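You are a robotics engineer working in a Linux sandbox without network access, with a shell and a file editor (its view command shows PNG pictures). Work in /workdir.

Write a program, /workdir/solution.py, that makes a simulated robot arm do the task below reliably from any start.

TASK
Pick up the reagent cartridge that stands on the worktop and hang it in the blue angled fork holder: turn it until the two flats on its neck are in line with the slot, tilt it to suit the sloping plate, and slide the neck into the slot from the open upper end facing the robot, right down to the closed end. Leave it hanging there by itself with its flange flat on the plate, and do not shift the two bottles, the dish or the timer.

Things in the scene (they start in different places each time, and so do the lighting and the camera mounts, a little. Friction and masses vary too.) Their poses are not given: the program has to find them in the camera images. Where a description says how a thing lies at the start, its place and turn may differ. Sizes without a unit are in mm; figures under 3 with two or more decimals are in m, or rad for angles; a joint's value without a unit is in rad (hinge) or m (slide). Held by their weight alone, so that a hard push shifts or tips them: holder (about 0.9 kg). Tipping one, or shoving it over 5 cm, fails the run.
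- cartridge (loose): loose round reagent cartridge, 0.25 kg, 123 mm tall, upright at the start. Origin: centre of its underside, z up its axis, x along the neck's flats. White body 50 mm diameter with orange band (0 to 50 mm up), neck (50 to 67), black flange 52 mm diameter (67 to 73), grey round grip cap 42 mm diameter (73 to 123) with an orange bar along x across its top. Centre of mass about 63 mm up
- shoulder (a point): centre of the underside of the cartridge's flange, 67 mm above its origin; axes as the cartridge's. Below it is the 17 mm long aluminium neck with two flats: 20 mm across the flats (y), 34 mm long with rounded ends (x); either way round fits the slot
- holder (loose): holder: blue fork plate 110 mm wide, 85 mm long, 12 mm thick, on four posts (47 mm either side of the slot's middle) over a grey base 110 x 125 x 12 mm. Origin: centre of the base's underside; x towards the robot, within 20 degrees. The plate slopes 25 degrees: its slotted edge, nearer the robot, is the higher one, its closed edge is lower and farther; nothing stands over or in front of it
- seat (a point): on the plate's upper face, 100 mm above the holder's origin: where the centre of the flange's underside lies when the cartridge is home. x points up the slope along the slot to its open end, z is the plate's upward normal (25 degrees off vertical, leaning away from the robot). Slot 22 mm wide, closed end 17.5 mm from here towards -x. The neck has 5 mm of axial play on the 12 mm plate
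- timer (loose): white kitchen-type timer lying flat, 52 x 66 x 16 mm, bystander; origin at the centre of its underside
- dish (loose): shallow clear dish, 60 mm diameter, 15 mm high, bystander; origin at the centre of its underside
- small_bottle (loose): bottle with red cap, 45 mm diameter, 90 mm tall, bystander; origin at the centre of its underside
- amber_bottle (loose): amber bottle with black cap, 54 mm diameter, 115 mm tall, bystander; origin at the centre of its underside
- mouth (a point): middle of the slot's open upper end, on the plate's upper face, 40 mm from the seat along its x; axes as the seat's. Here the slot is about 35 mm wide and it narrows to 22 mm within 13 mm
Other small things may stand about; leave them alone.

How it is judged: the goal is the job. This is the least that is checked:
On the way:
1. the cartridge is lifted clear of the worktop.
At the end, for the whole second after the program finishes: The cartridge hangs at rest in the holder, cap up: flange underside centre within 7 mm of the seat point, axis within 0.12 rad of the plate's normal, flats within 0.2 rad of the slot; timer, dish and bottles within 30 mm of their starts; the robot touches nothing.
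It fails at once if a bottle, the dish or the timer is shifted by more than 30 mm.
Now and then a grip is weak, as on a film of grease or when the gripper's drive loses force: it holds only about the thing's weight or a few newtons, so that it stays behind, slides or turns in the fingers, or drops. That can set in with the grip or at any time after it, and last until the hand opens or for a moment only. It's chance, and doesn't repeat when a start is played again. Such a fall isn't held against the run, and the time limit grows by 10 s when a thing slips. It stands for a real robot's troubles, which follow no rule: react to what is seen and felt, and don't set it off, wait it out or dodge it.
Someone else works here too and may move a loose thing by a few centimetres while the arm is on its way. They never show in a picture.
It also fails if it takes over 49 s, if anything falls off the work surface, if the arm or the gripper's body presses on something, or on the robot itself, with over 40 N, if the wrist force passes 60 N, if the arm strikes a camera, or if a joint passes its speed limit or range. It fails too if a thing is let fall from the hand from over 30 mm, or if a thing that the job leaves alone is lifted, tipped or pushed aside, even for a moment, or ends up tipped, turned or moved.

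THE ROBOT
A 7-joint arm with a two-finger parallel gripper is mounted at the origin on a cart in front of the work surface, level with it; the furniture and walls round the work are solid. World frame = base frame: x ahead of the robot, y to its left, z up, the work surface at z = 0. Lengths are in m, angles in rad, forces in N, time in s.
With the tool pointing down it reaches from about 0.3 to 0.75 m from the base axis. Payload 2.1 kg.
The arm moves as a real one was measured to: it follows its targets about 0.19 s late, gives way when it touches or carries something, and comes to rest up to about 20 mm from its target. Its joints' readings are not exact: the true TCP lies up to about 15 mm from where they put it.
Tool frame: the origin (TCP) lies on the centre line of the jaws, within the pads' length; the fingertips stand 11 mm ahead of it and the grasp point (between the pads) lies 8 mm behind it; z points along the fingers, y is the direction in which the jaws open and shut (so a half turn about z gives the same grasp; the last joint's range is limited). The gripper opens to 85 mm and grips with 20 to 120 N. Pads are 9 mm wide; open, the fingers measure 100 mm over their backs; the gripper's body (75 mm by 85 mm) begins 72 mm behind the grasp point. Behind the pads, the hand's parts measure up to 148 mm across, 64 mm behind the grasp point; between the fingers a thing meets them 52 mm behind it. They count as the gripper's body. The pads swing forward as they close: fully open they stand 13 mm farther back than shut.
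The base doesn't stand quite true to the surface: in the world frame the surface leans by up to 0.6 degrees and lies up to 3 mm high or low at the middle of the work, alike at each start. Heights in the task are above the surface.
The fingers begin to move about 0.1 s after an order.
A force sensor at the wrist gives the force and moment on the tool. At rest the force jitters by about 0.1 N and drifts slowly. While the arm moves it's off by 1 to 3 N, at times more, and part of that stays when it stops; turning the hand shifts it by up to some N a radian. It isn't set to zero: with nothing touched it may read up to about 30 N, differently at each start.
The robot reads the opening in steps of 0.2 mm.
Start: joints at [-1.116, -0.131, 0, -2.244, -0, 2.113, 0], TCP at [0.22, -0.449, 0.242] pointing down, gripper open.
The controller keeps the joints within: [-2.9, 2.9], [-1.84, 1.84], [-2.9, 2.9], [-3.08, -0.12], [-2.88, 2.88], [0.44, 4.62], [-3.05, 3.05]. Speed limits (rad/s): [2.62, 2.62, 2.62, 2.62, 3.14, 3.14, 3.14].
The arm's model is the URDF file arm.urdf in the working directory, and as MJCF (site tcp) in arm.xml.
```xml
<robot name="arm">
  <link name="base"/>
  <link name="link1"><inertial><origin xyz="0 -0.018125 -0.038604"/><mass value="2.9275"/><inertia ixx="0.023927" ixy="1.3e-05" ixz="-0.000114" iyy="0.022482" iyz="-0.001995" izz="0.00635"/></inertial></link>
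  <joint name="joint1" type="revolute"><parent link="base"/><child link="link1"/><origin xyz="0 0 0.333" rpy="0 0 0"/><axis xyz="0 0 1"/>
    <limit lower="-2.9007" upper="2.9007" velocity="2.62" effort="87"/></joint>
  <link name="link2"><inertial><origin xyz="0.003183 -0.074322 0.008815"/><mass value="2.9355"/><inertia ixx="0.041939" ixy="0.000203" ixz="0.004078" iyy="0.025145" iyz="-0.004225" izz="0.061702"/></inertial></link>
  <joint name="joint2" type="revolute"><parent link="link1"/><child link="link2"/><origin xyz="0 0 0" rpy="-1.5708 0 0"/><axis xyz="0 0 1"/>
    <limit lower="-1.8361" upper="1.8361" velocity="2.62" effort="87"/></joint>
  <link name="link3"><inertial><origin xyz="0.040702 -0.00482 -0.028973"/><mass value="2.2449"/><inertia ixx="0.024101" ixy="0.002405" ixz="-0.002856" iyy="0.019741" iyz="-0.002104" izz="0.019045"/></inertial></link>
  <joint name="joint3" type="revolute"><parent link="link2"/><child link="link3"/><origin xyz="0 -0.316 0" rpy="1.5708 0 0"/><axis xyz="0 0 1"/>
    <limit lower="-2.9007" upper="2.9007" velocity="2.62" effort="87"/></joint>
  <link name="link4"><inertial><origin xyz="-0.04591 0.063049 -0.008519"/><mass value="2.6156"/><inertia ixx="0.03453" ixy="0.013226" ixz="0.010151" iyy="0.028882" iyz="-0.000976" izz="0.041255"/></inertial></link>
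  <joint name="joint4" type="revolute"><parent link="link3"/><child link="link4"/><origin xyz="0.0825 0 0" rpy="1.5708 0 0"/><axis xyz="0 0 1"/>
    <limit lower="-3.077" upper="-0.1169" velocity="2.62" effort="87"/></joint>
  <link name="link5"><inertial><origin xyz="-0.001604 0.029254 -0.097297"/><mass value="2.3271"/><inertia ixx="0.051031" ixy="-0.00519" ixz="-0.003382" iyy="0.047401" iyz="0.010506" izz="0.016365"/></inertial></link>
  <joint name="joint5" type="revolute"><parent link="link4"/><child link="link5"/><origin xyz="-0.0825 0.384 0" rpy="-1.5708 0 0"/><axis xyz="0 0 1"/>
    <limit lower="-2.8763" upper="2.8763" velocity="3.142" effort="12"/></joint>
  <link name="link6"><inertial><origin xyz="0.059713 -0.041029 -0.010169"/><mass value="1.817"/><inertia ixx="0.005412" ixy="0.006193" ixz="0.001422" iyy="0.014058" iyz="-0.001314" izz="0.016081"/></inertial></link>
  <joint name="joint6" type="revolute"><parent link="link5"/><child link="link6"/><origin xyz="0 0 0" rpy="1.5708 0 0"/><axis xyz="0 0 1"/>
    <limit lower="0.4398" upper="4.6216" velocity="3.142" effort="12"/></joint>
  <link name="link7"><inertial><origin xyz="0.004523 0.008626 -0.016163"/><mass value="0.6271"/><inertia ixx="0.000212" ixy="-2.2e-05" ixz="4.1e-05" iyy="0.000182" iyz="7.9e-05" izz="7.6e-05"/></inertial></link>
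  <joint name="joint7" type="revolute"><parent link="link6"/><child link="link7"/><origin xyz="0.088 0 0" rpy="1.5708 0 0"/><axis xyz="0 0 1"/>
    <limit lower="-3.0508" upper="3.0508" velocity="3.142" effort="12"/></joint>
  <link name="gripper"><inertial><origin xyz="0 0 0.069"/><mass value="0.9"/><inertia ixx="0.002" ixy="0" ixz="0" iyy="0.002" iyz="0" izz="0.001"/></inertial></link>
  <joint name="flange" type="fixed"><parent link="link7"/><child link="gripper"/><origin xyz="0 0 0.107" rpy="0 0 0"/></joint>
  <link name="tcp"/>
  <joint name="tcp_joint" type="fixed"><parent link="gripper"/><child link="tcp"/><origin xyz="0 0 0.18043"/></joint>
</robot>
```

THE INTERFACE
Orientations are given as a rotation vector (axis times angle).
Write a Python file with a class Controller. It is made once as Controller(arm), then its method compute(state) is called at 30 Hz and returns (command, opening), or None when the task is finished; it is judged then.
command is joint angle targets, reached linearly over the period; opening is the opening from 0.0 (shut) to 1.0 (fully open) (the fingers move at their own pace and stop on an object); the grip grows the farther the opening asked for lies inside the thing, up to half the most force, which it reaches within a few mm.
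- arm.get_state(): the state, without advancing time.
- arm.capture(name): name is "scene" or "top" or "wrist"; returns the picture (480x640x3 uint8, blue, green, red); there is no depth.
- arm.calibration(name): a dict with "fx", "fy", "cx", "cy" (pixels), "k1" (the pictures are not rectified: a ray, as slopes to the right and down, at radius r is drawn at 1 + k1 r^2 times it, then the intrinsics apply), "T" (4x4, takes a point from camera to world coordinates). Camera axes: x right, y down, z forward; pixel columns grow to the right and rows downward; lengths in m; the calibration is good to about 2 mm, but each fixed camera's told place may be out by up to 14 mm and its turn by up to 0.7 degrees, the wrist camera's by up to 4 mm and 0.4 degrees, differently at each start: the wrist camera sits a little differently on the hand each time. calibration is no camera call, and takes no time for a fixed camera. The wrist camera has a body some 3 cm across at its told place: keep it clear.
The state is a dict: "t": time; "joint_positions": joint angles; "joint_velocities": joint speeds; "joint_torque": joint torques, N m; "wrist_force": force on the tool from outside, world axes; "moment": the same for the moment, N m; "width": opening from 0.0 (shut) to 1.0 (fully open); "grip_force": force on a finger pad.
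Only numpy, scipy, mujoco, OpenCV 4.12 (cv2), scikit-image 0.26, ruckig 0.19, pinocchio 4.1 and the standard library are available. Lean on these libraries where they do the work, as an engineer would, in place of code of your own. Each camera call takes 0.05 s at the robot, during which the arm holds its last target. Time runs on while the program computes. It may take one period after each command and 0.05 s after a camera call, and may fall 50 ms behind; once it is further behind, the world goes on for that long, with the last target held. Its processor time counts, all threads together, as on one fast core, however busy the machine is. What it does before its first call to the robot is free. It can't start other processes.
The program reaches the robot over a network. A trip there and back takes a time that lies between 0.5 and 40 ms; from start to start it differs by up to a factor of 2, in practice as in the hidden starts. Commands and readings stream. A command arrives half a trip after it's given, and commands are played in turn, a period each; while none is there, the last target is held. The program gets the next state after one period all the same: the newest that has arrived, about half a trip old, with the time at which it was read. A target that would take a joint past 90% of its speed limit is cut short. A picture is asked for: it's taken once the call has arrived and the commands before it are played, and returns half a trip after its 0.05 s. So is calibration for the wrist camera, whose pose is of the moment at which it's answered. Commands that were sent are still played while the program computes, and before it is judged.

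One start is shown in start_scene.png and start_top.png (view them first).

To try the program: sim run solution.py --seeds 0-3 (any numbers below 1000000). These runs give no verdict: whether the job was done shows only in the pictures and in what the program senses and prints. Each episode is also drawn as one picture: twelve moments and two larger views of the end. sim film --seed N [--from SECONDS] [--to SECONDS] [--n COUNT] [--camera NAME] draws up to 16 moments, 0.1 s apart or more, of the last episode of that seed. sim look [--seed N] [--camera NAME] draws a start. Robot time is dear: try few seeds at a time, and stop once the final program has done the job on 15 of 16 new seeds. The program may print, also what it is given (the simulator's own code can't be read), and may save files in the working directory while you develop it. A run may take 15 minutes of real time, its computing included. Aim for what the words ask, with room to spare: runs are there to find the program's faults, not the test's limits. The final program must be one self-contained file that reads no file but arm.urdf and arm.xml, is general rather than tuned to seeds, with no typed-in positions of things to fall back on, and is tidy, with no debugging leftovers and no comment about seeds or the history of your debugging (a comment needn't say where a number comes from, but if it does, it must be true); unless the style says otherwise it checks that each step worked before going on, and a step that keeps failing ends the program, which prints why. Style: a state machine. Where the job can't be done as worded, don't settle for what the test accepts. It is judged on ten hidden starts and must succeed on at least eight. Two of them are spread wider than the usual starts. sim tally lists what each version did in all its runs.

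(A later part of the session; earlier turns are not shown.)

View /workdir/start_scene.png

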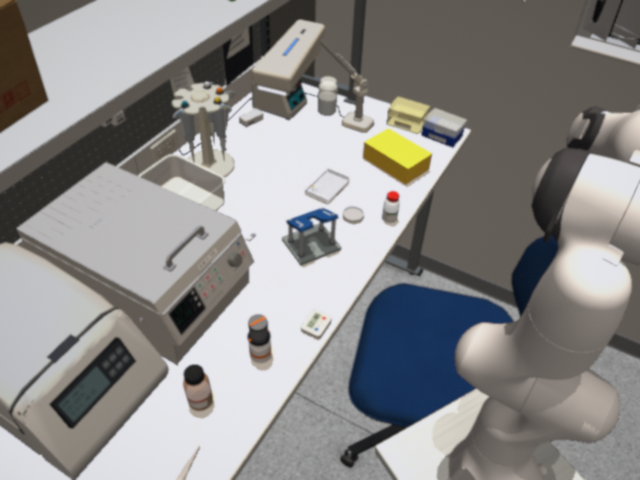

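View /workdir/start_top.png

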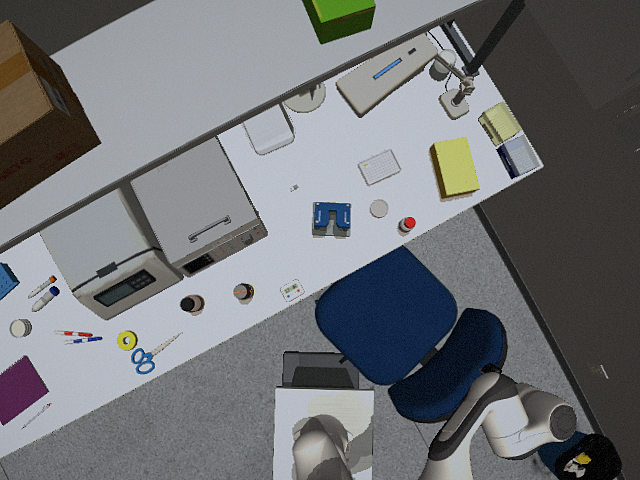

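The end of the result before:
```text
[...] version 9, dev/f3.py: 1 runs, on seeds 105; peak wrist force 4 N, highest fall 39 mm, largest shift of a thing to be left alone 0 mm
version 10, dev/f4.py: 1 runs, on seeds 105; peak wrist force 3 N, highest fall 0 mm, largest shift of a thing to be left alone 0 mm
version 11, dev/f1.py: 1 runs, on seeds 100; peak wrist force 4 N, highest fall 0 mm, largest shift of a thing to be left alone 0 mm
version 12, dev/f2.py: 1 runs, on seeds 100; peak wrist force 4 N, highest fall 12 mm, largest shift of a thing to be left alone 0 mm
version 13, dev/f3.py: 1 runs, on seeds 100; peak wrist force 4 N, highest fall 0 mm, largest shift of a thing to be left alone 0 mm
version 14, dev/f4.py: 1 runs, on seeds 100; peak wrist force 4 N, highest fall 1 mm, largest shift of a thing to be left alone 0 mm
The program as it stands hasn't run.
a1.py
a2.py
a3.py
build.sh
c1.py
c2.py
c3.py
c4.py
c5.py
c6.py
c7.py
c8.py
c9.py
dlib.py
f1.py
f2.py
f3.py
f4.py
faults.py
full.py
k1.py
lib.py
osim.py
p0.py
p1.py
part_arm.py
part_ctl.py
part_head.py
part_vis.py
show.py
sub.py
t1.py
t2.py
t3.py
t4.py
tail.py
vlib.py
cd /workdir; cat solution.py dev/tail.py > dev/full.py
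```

```bash
cd /workdir && sim run solution.py --seeds 101,106 2>&1 | tail -70
```

```text
seed 101: ran (28.69 s, 1.02 s of it while the program computed)
  peaks (forces smoothed over 0.04 s; joint_speed as a share of its limit): {'wrist_N': 3.62, 'joint_speed': 0.64}
  printed:
      0.0 s  calibrate
      0.1 s  survey
      0.6 s  approach
      5.1 s  straddle
      8.1 s  close
      9.2 s  lift
     12.1 s  carry
     16.6 s  line_up
     19.9 s  enter
     22.6 s  slide_home
     25.5 s  release
     27.4 s  the cap is (-0.3, 0.7, 0.3) mm and 0.001 rad from its place
     27.4 s  done: the cartridge hangs in the holder
seed 106: ran (25.77 s, 1.16 s of it while the program computed)
  peaks (forces smoothed over 0.04 s; joint_speed as a share of its limit): {'wrist_N': 3.89, 'joint_speed': 0.65}
  printed:
      0.0 s  calibrate
      0.1 s  survey
      0.4 s  approach
      6.0 s  straddle
      7.3 s  close
      8.3 s  lift
     11.0 s  carry
     15.0 s  line_up
     17.3 s  enter
     20.0 s  slide_home
     22.8 s  release
     24.4 s  the cap is (-0.6, -0.1, 0.0) mm and 0.005 rad from its place
     24.4 s  done: the cartridge hangs in the holder
seed 101 drawn, picture: /workdir/pics/film_29_101.png
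seed 106 drawn, picture: /workdir/pics/film_29_106.png
2 run
```

```bash
cd /workdir && sim run solution.py --seeds 200-203 2>&1 | tail -100
```

View /workdir/pics/film_29_106.png

```text
seed 200: ran (25.03 s, 1.61 s of it while the program computed)
  peaks (forces smoothed over 0.04 s; joint_speed as a share of its limit): {'wrist_N': 4.21, 'joint_speed': 0.58}
  printed:
      0.0 s  calibrate
      0.1 s  survey
      0.5 s  approach
      5.1 s  straddle
      7.5 s  close
      8.6 s  lift
     11.3 s  carry
     14.0 s  line_up
     16.4 s  enter
     19.1 s  slide_home
     21.9 s  release
     23.6 s  the cap is (-0.4, 0.5, 0.4) mm and -0.005 rad from its place
     23.6 s  done: the cartridge hangs in the holder
seed 201: ran (24.12 s, 0.52 s of it while the program computed)
  peaks (forces smoothed over 0.04 s; joint_speed as a share of its limit): {'wrist_N': 4.39, 'joint_speed': 0.56}
  printed:
      0.0 s  calibrate
      0.1 s  survey
      0.7 s  approach
      4.4 s  straddle
      7.4 s  close
      8.2 s  lift
     11.0 s  carry
     12.9 s  line_up
     15.4 s  enter
     18.1 s  slide_home
     20.9 s  release
     22.8 s  the cap is (-0.4, 0.4, 0.0) mm and 0.001 rad from its place
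     22.8 s  done: the cartridge hangs in the holder
seed 202: ran (23.2 s, 1.0 s of it while the program computed)
  peaks (forces smoothed over 0.04 s; joint_speed as a share of its limit): {'wrist_N': 3.78, 'joint_speed': 0.58}
  printed:
      0.0 s  calibrate
      0.1 s  survey
      0.5 s  approach
      5.2 s  straddle
      6.5 s  close
      7.2 s  lift
     10.1 s  carry
     12.2 s  line_up
     14.5 s  enter
     17.2 s  slide_home
     20.0 s  release
     21.8 s  the cap is (-0.3, 0.4, 0.2) mm and 0.000 rad from its place
     21.8 s  done: the cartridge hangs in the holder
seed 203: ran (26.24 s, 1.0 s of it while the program computed)
  peaks (forces smoothed over 0.04 s; joint_speed as a share of its limit): {'wrist_N': 4.03, 'joint_speed': 0.56}; upsets: ['cartridge was moved 23 mm at 3.8 s']
  printed:
      0.0 s  calibrate
      0.1 s  survey
      0.6 s  approach
      4.5 s  straddle
      8.2 s  close
      8.9 s  lift
     11.6 s  carry
     13.8 s  line_up
     17.4 s  enter
     20.1 s  slide_home
     23.0 s  release
     24.9 s  the cap is (-0.5, -0.1, 0.9) mm and 0.001 rad from its place
     24.9 s  done: the cartridge hangs in the holder
seed 200 drawn, picture: /workdir/pics/film_33_200.png
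seed 201 drawn, picture: /workdir/pics/film_33_201.png
seed 202 drawn, picture: /workdir/pics/film_33_202.png
seed 203 drawn, picture: /workdir/pics/film_33_203.png
4 run
```

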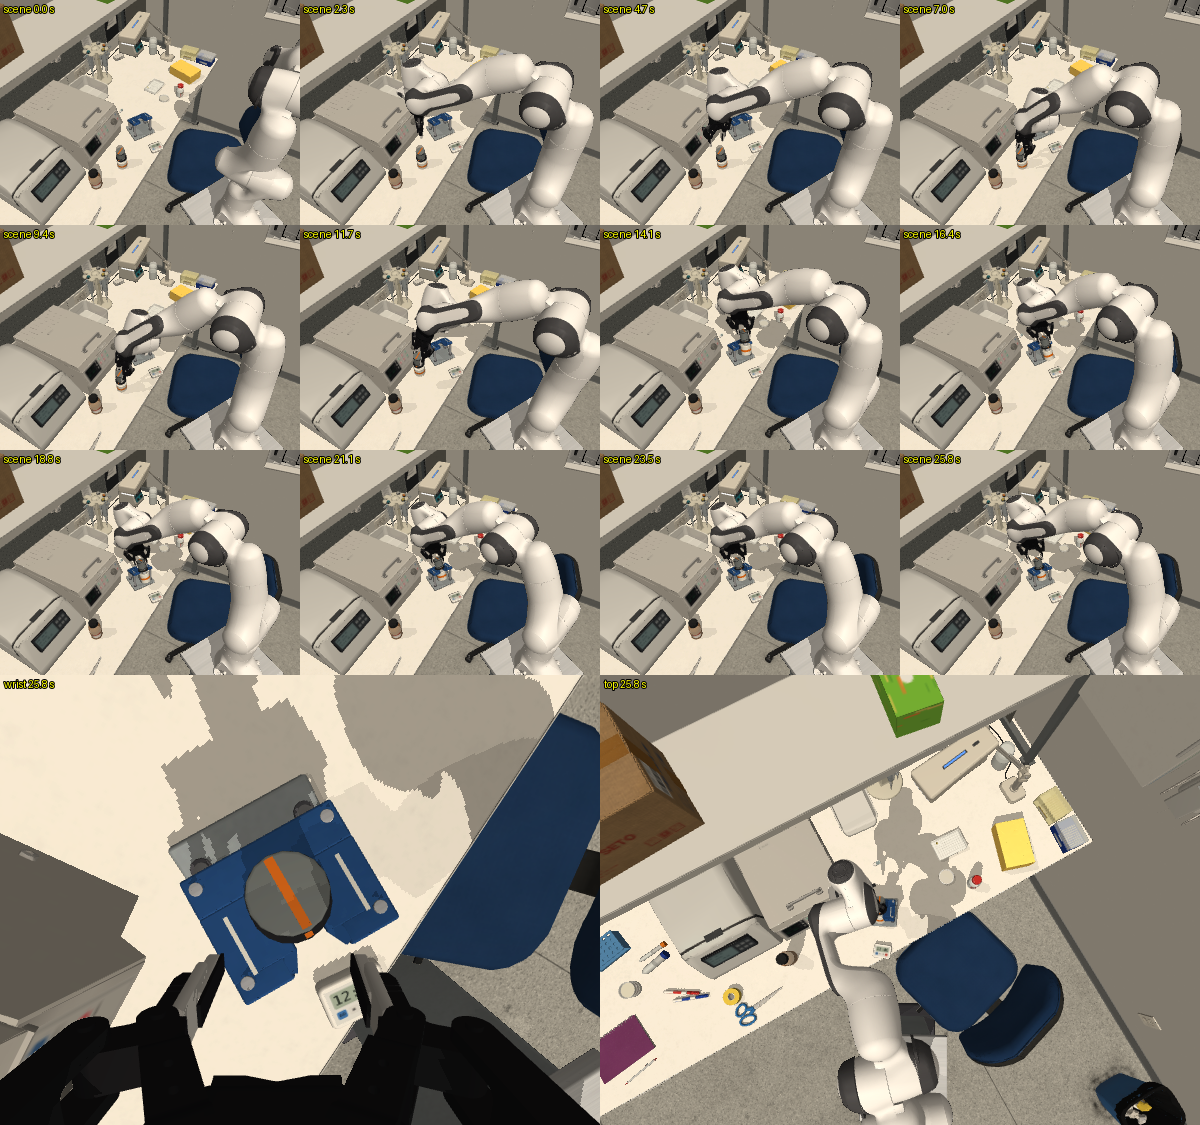

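```bash
cd /workdir && sim run solution.py --seeds 204-207 2>&1 | tail -120
```

```text
seed 204: ran (23.12 s, 0.95 s of it while the program computed)
  peaks (forces smoothed over 0.04 s; joint_speed as a share of its limit): {'wrist_N': 4.47, 'joint_speed': 0.57}
  printed:
      0.0 s  calibrate
      0.1 s  survey
      0.5 s  approach
      4.5 s  straddle
      5.8 s  close
      6.9 s  lift
      9.7 s  carry
     11.8 s  line_up
     14.4 s  enter
     17.1 s  slide_home
     19.9 s  release
     21.8 s  the cap is (-0.3, -0.0, 0.0) mm and -0.004 rad from its place
     21.8 s  done: the cartridge hangs in the holder
seed 205: ran (25.95 s, 1.83 s of it while the program computed)
  peaks (forces smoothed over 0.04 s; joint_speed as a share of its limit): {'wrist_N': 3.56, 'joint_speed': 0.64}; upsets: ['cartridge was moved 21 mm at 2.8 s']
  printed:
      0.0 s  calibrate
      0.1 s  survey
      0.6 s  approach
      5.5 s  straddle
      7.4 s  close
      8.5 s  lift
     11.2 s  carry
     15.2 s  line_up
     17.4 s  enter
     20.1 s  slide_home
     22.9 s  release
     24.6 s  the cap is (-0.3, 0.2, 0.5) mm and 0.000 rad from its place
     24.6 s  done: the cartridge hangs in the holder
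seed 206: ran (22.5 s, 0.68 s of it while the program computed)
  peaks (forces smoothed over 0.04 s; joint_speed as a share of its limit): {'wrist_N': 4.85, 'joint_speed': 0.55}; upsets: ['cartridge was moved 22 mm at 3.7 s']
  printed:
      0.0 s  calibrate
      0.1 s  survey
      0.5 s  approach
      4.4 s  straddle
      6.7 s  close
      7.4 s  lift
     10.1 s  carry
     11.8 s  line_up
     14.1 s  enter
     16.8 s  slide_home
     19.6 s  release
     21.2 s  the cap is (0.2, 0.6, 0.9) mm and 0.002 rad from its place
     21.2 s  done: the cartridge hangs in the holder
seed 207: ran (24.31 s, 1.59 s of it while the program computed)
  peaks (forces smoothed over 0.04 s; joint_speed as a share of its limit): {'wrist_N': 3.94, 'joint_speed': 0.58}; upsets: ['cartridge was moved 16 mm at 2.2 s']
  printed:
      0.0 s  calibrate
      0.1 s  survey
      0.6 s  approach
      5.1 s  straddle
      7.6 s  close
      8.3 s  lift
     10.7 s  carry
     13.3 s  line_up
     15.6 s  enter
     18.3 s  slide_home
     21.1 s  release
     23.0 s  the cap is (-0.1, -0.8, 0.4) mm and 0.001 rad from its place
     23.0 s  done: the cartridge hangs in the holder
seed 204 drawn, picture: /workdir/pics/film_37_204.png
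seed 205 drawn, picture: /workdir/pics/film_37_205.png
seed 206 drawn, picture: /workdir/pics/film_37_206.png
seed 207 drawn, picture: /workdir/pics/film_37_207.png
4 run
```

```bash
cd /workdir && sim run solution.py --seeds 208-211 2>&1 | tail -120
```

```text
seed 208: ran (24.07 s, 1.71 s of it while the program computed)
  peaks (forces smoothed over 0.04 s; joint_speed as a share of its limit): {'wrist_N': 4.92, 'joint_speed': 0.57}
  printed:
      0.0 s  calibrate
      0.1 s  survey
      0.6 s  approach
      5.1 s  straddle
      6.8 s  close
      8.0 s  lift
     10.8 s  carry
     12.9 s  line_up
     15.3 s  enter
     18.0 s  slide_home
     20.8 s  release
     22.8 s  the cap is (-0.0, 1.0, 0.8) mm and 0.002 rad from its place
     22.8 s  done: the cartridge hangs in the holder
seed 209: ran (25.68 s, 2.17 s of it while the program computed)
  peaks (forces smoothed over 0.04 s; joint_speed as a share of its limit): {'wrist_N': 4.14, 'joint_speed': 0.55}
  printed:
      0.0 s  calibrate
      0.1 s  survey
      0.4 s  approach
      5.5 s  straddle
      8.1 s  close
      9.2 s  lift
     12.2 s  carry
     14.6 s  line_up
     17.0 s  enter
     19.6 s  slide_home
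     22.7 s  release
     24.3 s  the cap is (0.0, 0.5, 1.0) mm and -0.002 rad from its place
     24.3 s  done: the cartridge hangs in the holder
seed 210: ran (22.53 s, 0.51 s of it while the program computed)
  peaks (forces smoothed over 0.04 s; joint_speed as a share of its limit): {'wrist_N': 4.18, 'joint_speed': 0.55}; upsets: ['cartridge was moved 23 mm at 2.4 s']
  printed:
      0.0 s  calibrate
      0.1 s  survey
      0.6 s  approach
      4.3 s  straddle
      6.3 s  close
      7.0 s  lift
      9.7 s  carry
     11.6 s  line_up
     14.2 s  enter
     16.9 s  slide_home
     19.6 s  release
     21.2 s  the cap is (-0.3, -0.3, 0.5) mm and 0.003 rad from its place
     21.2 s  done: the cartridge hangs in the holder
seed 211: ran (27.19 s, 2.08 s of it while the program computed)
  peaks (forces smoothed over 0.04 s; joint_speed as a share of its limit): {'wrist_N': 3.46, 'joint_speed': 0.59}; upsets: ['cartridge was moved 22 mm at 4.6 s']
  printed:
      0.0 s  calibrate
      0.1 s  survey
      0.6 s  approach
      5.5 s  straddle
      9.4 s  close
     10.6 s  lift
     13.1 s  carry
     15.2 s  line_up
     18.0 s  enter
     21.2 s  slide_home
     24.0 s  release
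     25.9 s  the cap is (-0.4, 0.1, 0.5) mm and 0.003 rad from its place
     25.9 s  done: the cartridge hangs in the holder
seed 208 drawn, picture: /workdir/pics/film_41_208.png
seed 209 drawn, picture: /workdir/pics/film_41_209.png
seed 210 drawn, picture: /workdir/pics/film_41_210.png
seed 211 drawn, picture: /workdir/pics/film_41_211.png
4 run
```

```bash
cd /workdir && sim run solution.py --seeds 212-215 2>&1 | tail -120; sim tally | tail -3
```

```text
seed 212: ran (25.77 s, 2.59 s of it while the program computed)
  peaks (forces smoothed over 0.04 s; joint_speed as a share of its limit): {'wrist_N': 3.25, 'joint_speed': 0.6}
  printed:
      0.0 s  calibrate
      0.1 s  survey
      0.6 s  approach
      5.0 s  straddle
      7.8 s  close
      9.0 s  lift
     11.9 s  carry
     14.9 s  line_up
     17.1 s  enter
     19.8 s  slide_home
     22.6 s  release
     24.4 s  the cap is (-0.4, 0.5, 0.1) mm and -0.001 rad from its place
     24.4 s  done: the cartridge hangs in the holder
seed 213: ran (25.0 s, 1.31 s of it while the program computed)
  peaks (forces smoothed over 0.04 s; joint_speed as a share of its limit): {'wrist_N': 4.13, 'joint_speed': 0.56}
  printed:
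      0.0 s  calibrate
      0.1 s  survey
      0.5 s  approach
      5.8 s  straddle
      8.3 s  close
      9.1 s  lift
     11.9 s  carry
     14.2 s  line_up
     16.5 s  enter
     19.2 s  slide_home
     22.0 s  release
     23.7 s  the cap is (-0.2, 0.5, 0.4) mm and -0.001 rad from its place
     23.7 s  done: the cartridge hangs in the holder
seed 214: ran (26.68 s, 1.42 s of it while the program computed)
  peaks (forces smoothed over 0.04 s; joint_speed as a share of its limit): {'wrist_N': 3.59, 'joint_speed': 0.65}; upsets: ['cartridge was moved 24 mm at 2.7 s']
  printed:
      0.0 s  calibrate
      0.1 s  survey
      0.7 s  approach
      5.3 s  straddle
      7.8 s  close
      8.5 s  lift
     11.1 s  carry
     15.6 s  line_up
     18.0 s  enter
     20.7 s  slide_home
     23.5 s  release
     25.4 s  the cap is (-0.3, 0.1, 0.7) mm and 0.005 rad from its place
     25.4 s  done: the cartridge hangs in the holder
seed 215: ran (26.61 s, 1.22 s of it while the program computed)
  peaks (forces smoothed over 0.04 s; joint_speed as a share of its limit): {'wrist_N': 4.53, 'joint_speed': 0.61}; upsets: ['cartridge was moved 25 mm at 2.1 s']
  printed:
      0.0 s  calibrate
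      0.1 s  survey
      0.7 s  approach
      5.3 s  straddle
      7.8 s  close
      8.5 s  lift
     11.4 s  carry
     14.5 s  line_up
     17.3 s  enter
     20.5 s  slide_home
     23.3 s  release
     25.3 s  the cap is (-0.3, 0.7, 0.5) mm and -0.000 rad from its place
     25.3 s  done: the cartridge hangs in the holder
seed 212 drawn, picture: /workdir/pics/film_45_212.png
seed 213 drawn, picture: /workdir/pics/film_45_213.png
seed 214 drawn, picture: /workdir/pics/film_45_214.png
seed 215 drawn, picture: /workdir/pics/film_45_215.png
4 run
version 13, dev/f3.py: 1 runs, on seeds 100; peak wrist force 4 N, highest fall 0 mm, largest shift of a thing to be left alone 0 mm
version 14, dev/f4.py: 1 runs, on seeds 100; peak wrist force 4 N, highest fall 1 mm, largest shift of a thing to be left alone 0 mm
version 15, solution.py as it stands: 18 runs, on seeds 101,106,200-215; peak wrist force 5 N, highest fall 0 mm, largest shift of a thing to be left alone 0 mm
```

```bash
cd /workdir && python - <<'E'
import cv2,glob,numpy as np
W=[];S=[]
for s in range(200,216):
    im=cv2.imread(sorted(glob.glob(f'pics/film_*_{s}.png'))[-1])
    w=cv2.resize(im[675:,:600],(400,300)); cv2.putText(w,str(s),(330,290),0,0.8,(0,255,0),2); W.append(w)
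    t=im[450:675,900:1200]; t=cv2.resize(t[40:175,50:230],(400,300),interpolation=cv2.INTER_CUBIC); cv2.putText(t,str(s),(330,290),0,0.8,(0,255,0),2); S.append(t)
for n,L in (('m0.png',W),('m.png',S)):
    cv2.imwrite(n,np.vstack([np.hstack(L[i:i+4]) for i in range(0,16,4)]))
E
python - <<'E'
import ast,re
src=open('/workdir/solution.py').read()
t=ast.parse(src)
names=[n.name for n in ast.walk(t) if isinstance(n,(ast.FunctionDef,ast.ClassDef))]+[n.id for n in ast.walk(t) if isinstance(n,ast.Name) and n.id.isupper() and isinstance(n.ctx,ast.Store)]
print('unused:',[n for n in set(names) if len(re.findall(r'\b'+n+r'\b',src))<2])
E
grep -n -i -E "seed|debug|open\(|imwrite" /workdir/solution.py; sim tally | head -3
```

View /workdir/m0.png

View /workdir/m.png

```text
unused: ['compute', 'Controller']
versions 1-3: 4 runs
version 4, dev/full.py: 3 runs, on seeds 0-2; peak wrist force 6 N, highest fall 0 mm, largest shift of a thing to be left alone 0 mm
version 5, dev/full.py: 4 runs, on seeds 45,60,74,94; peak wrist force 5 N, highest fall 0 mm, largest shift of a thing to be left alone 0 mm
```

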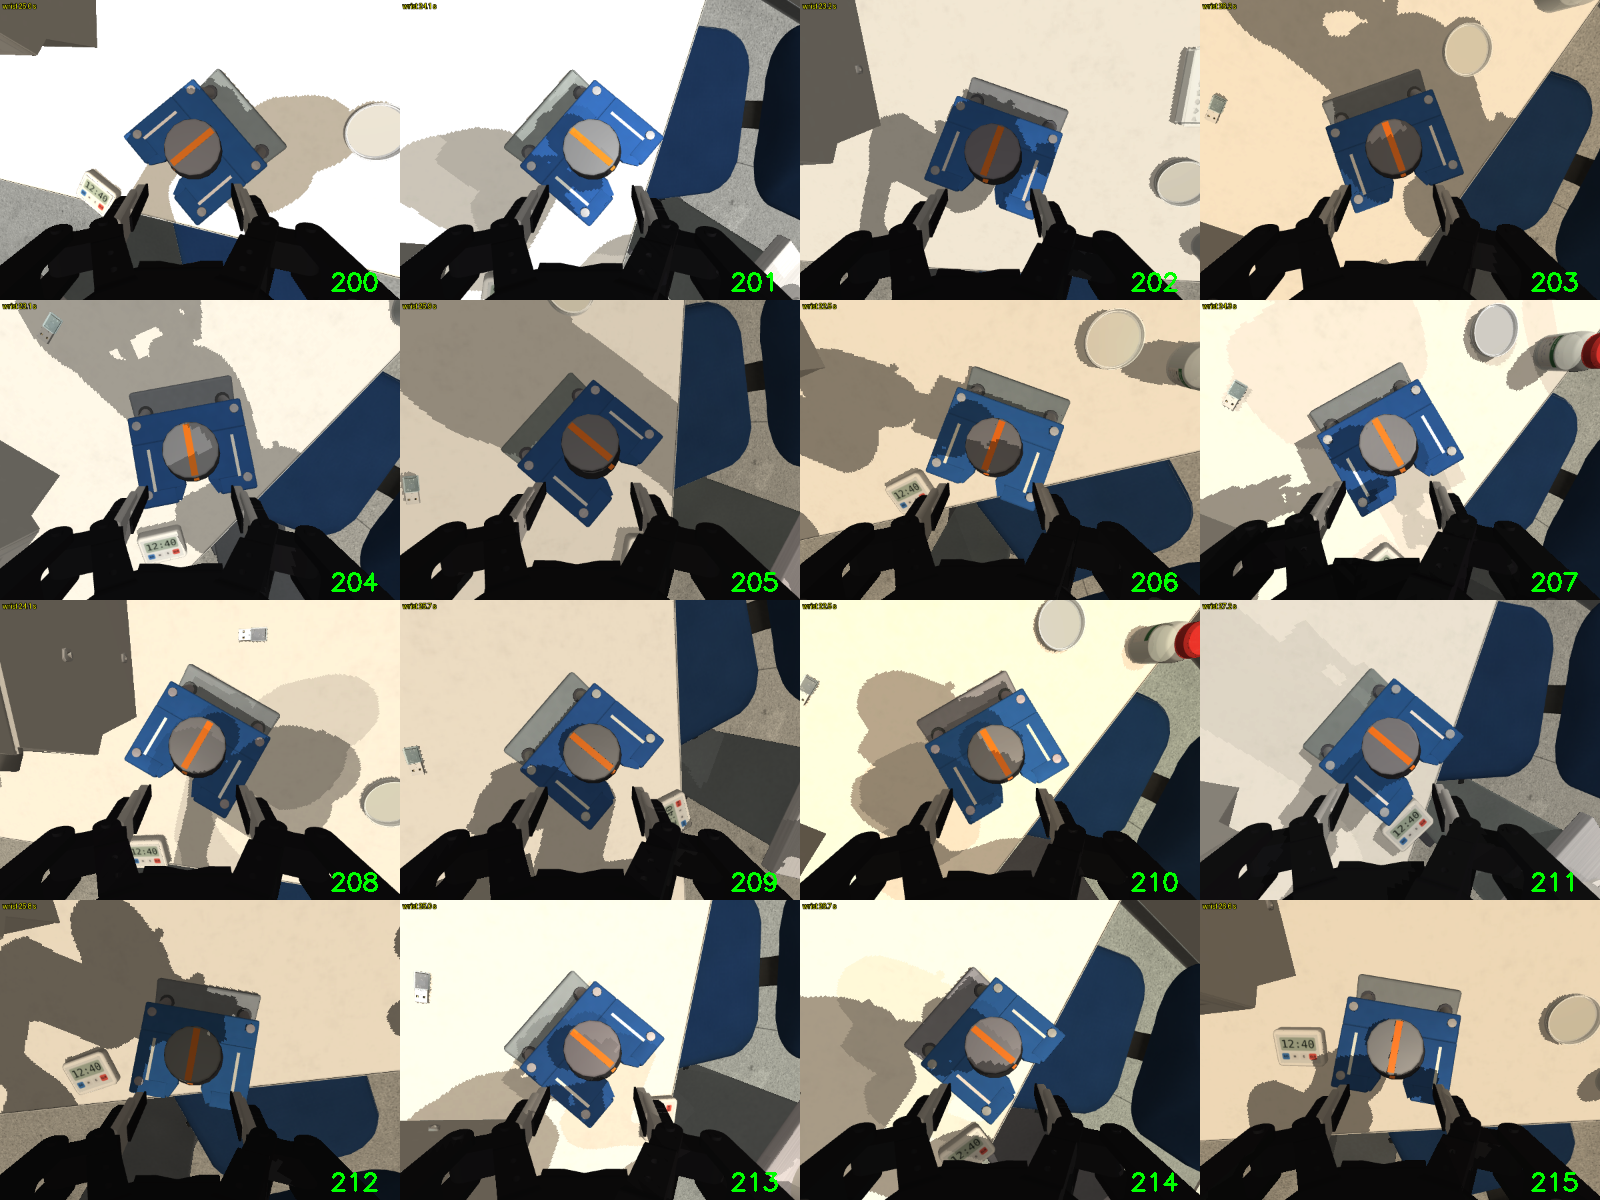

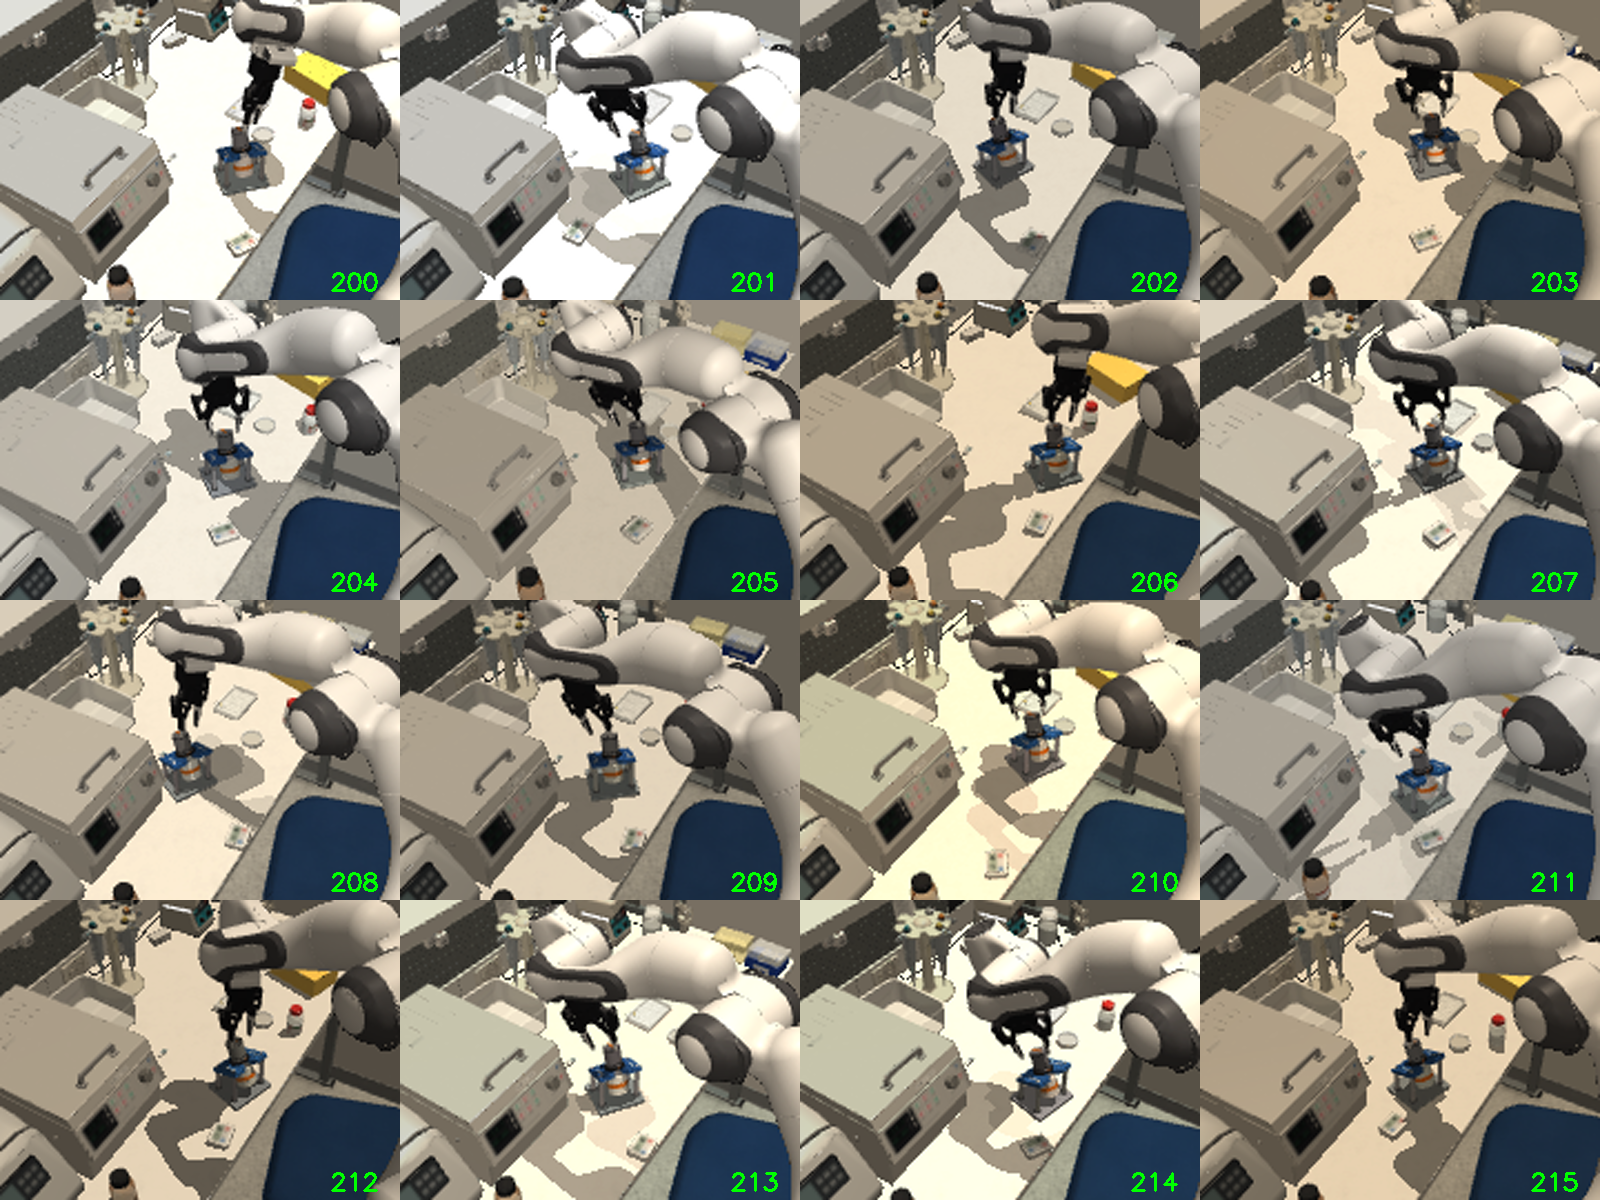

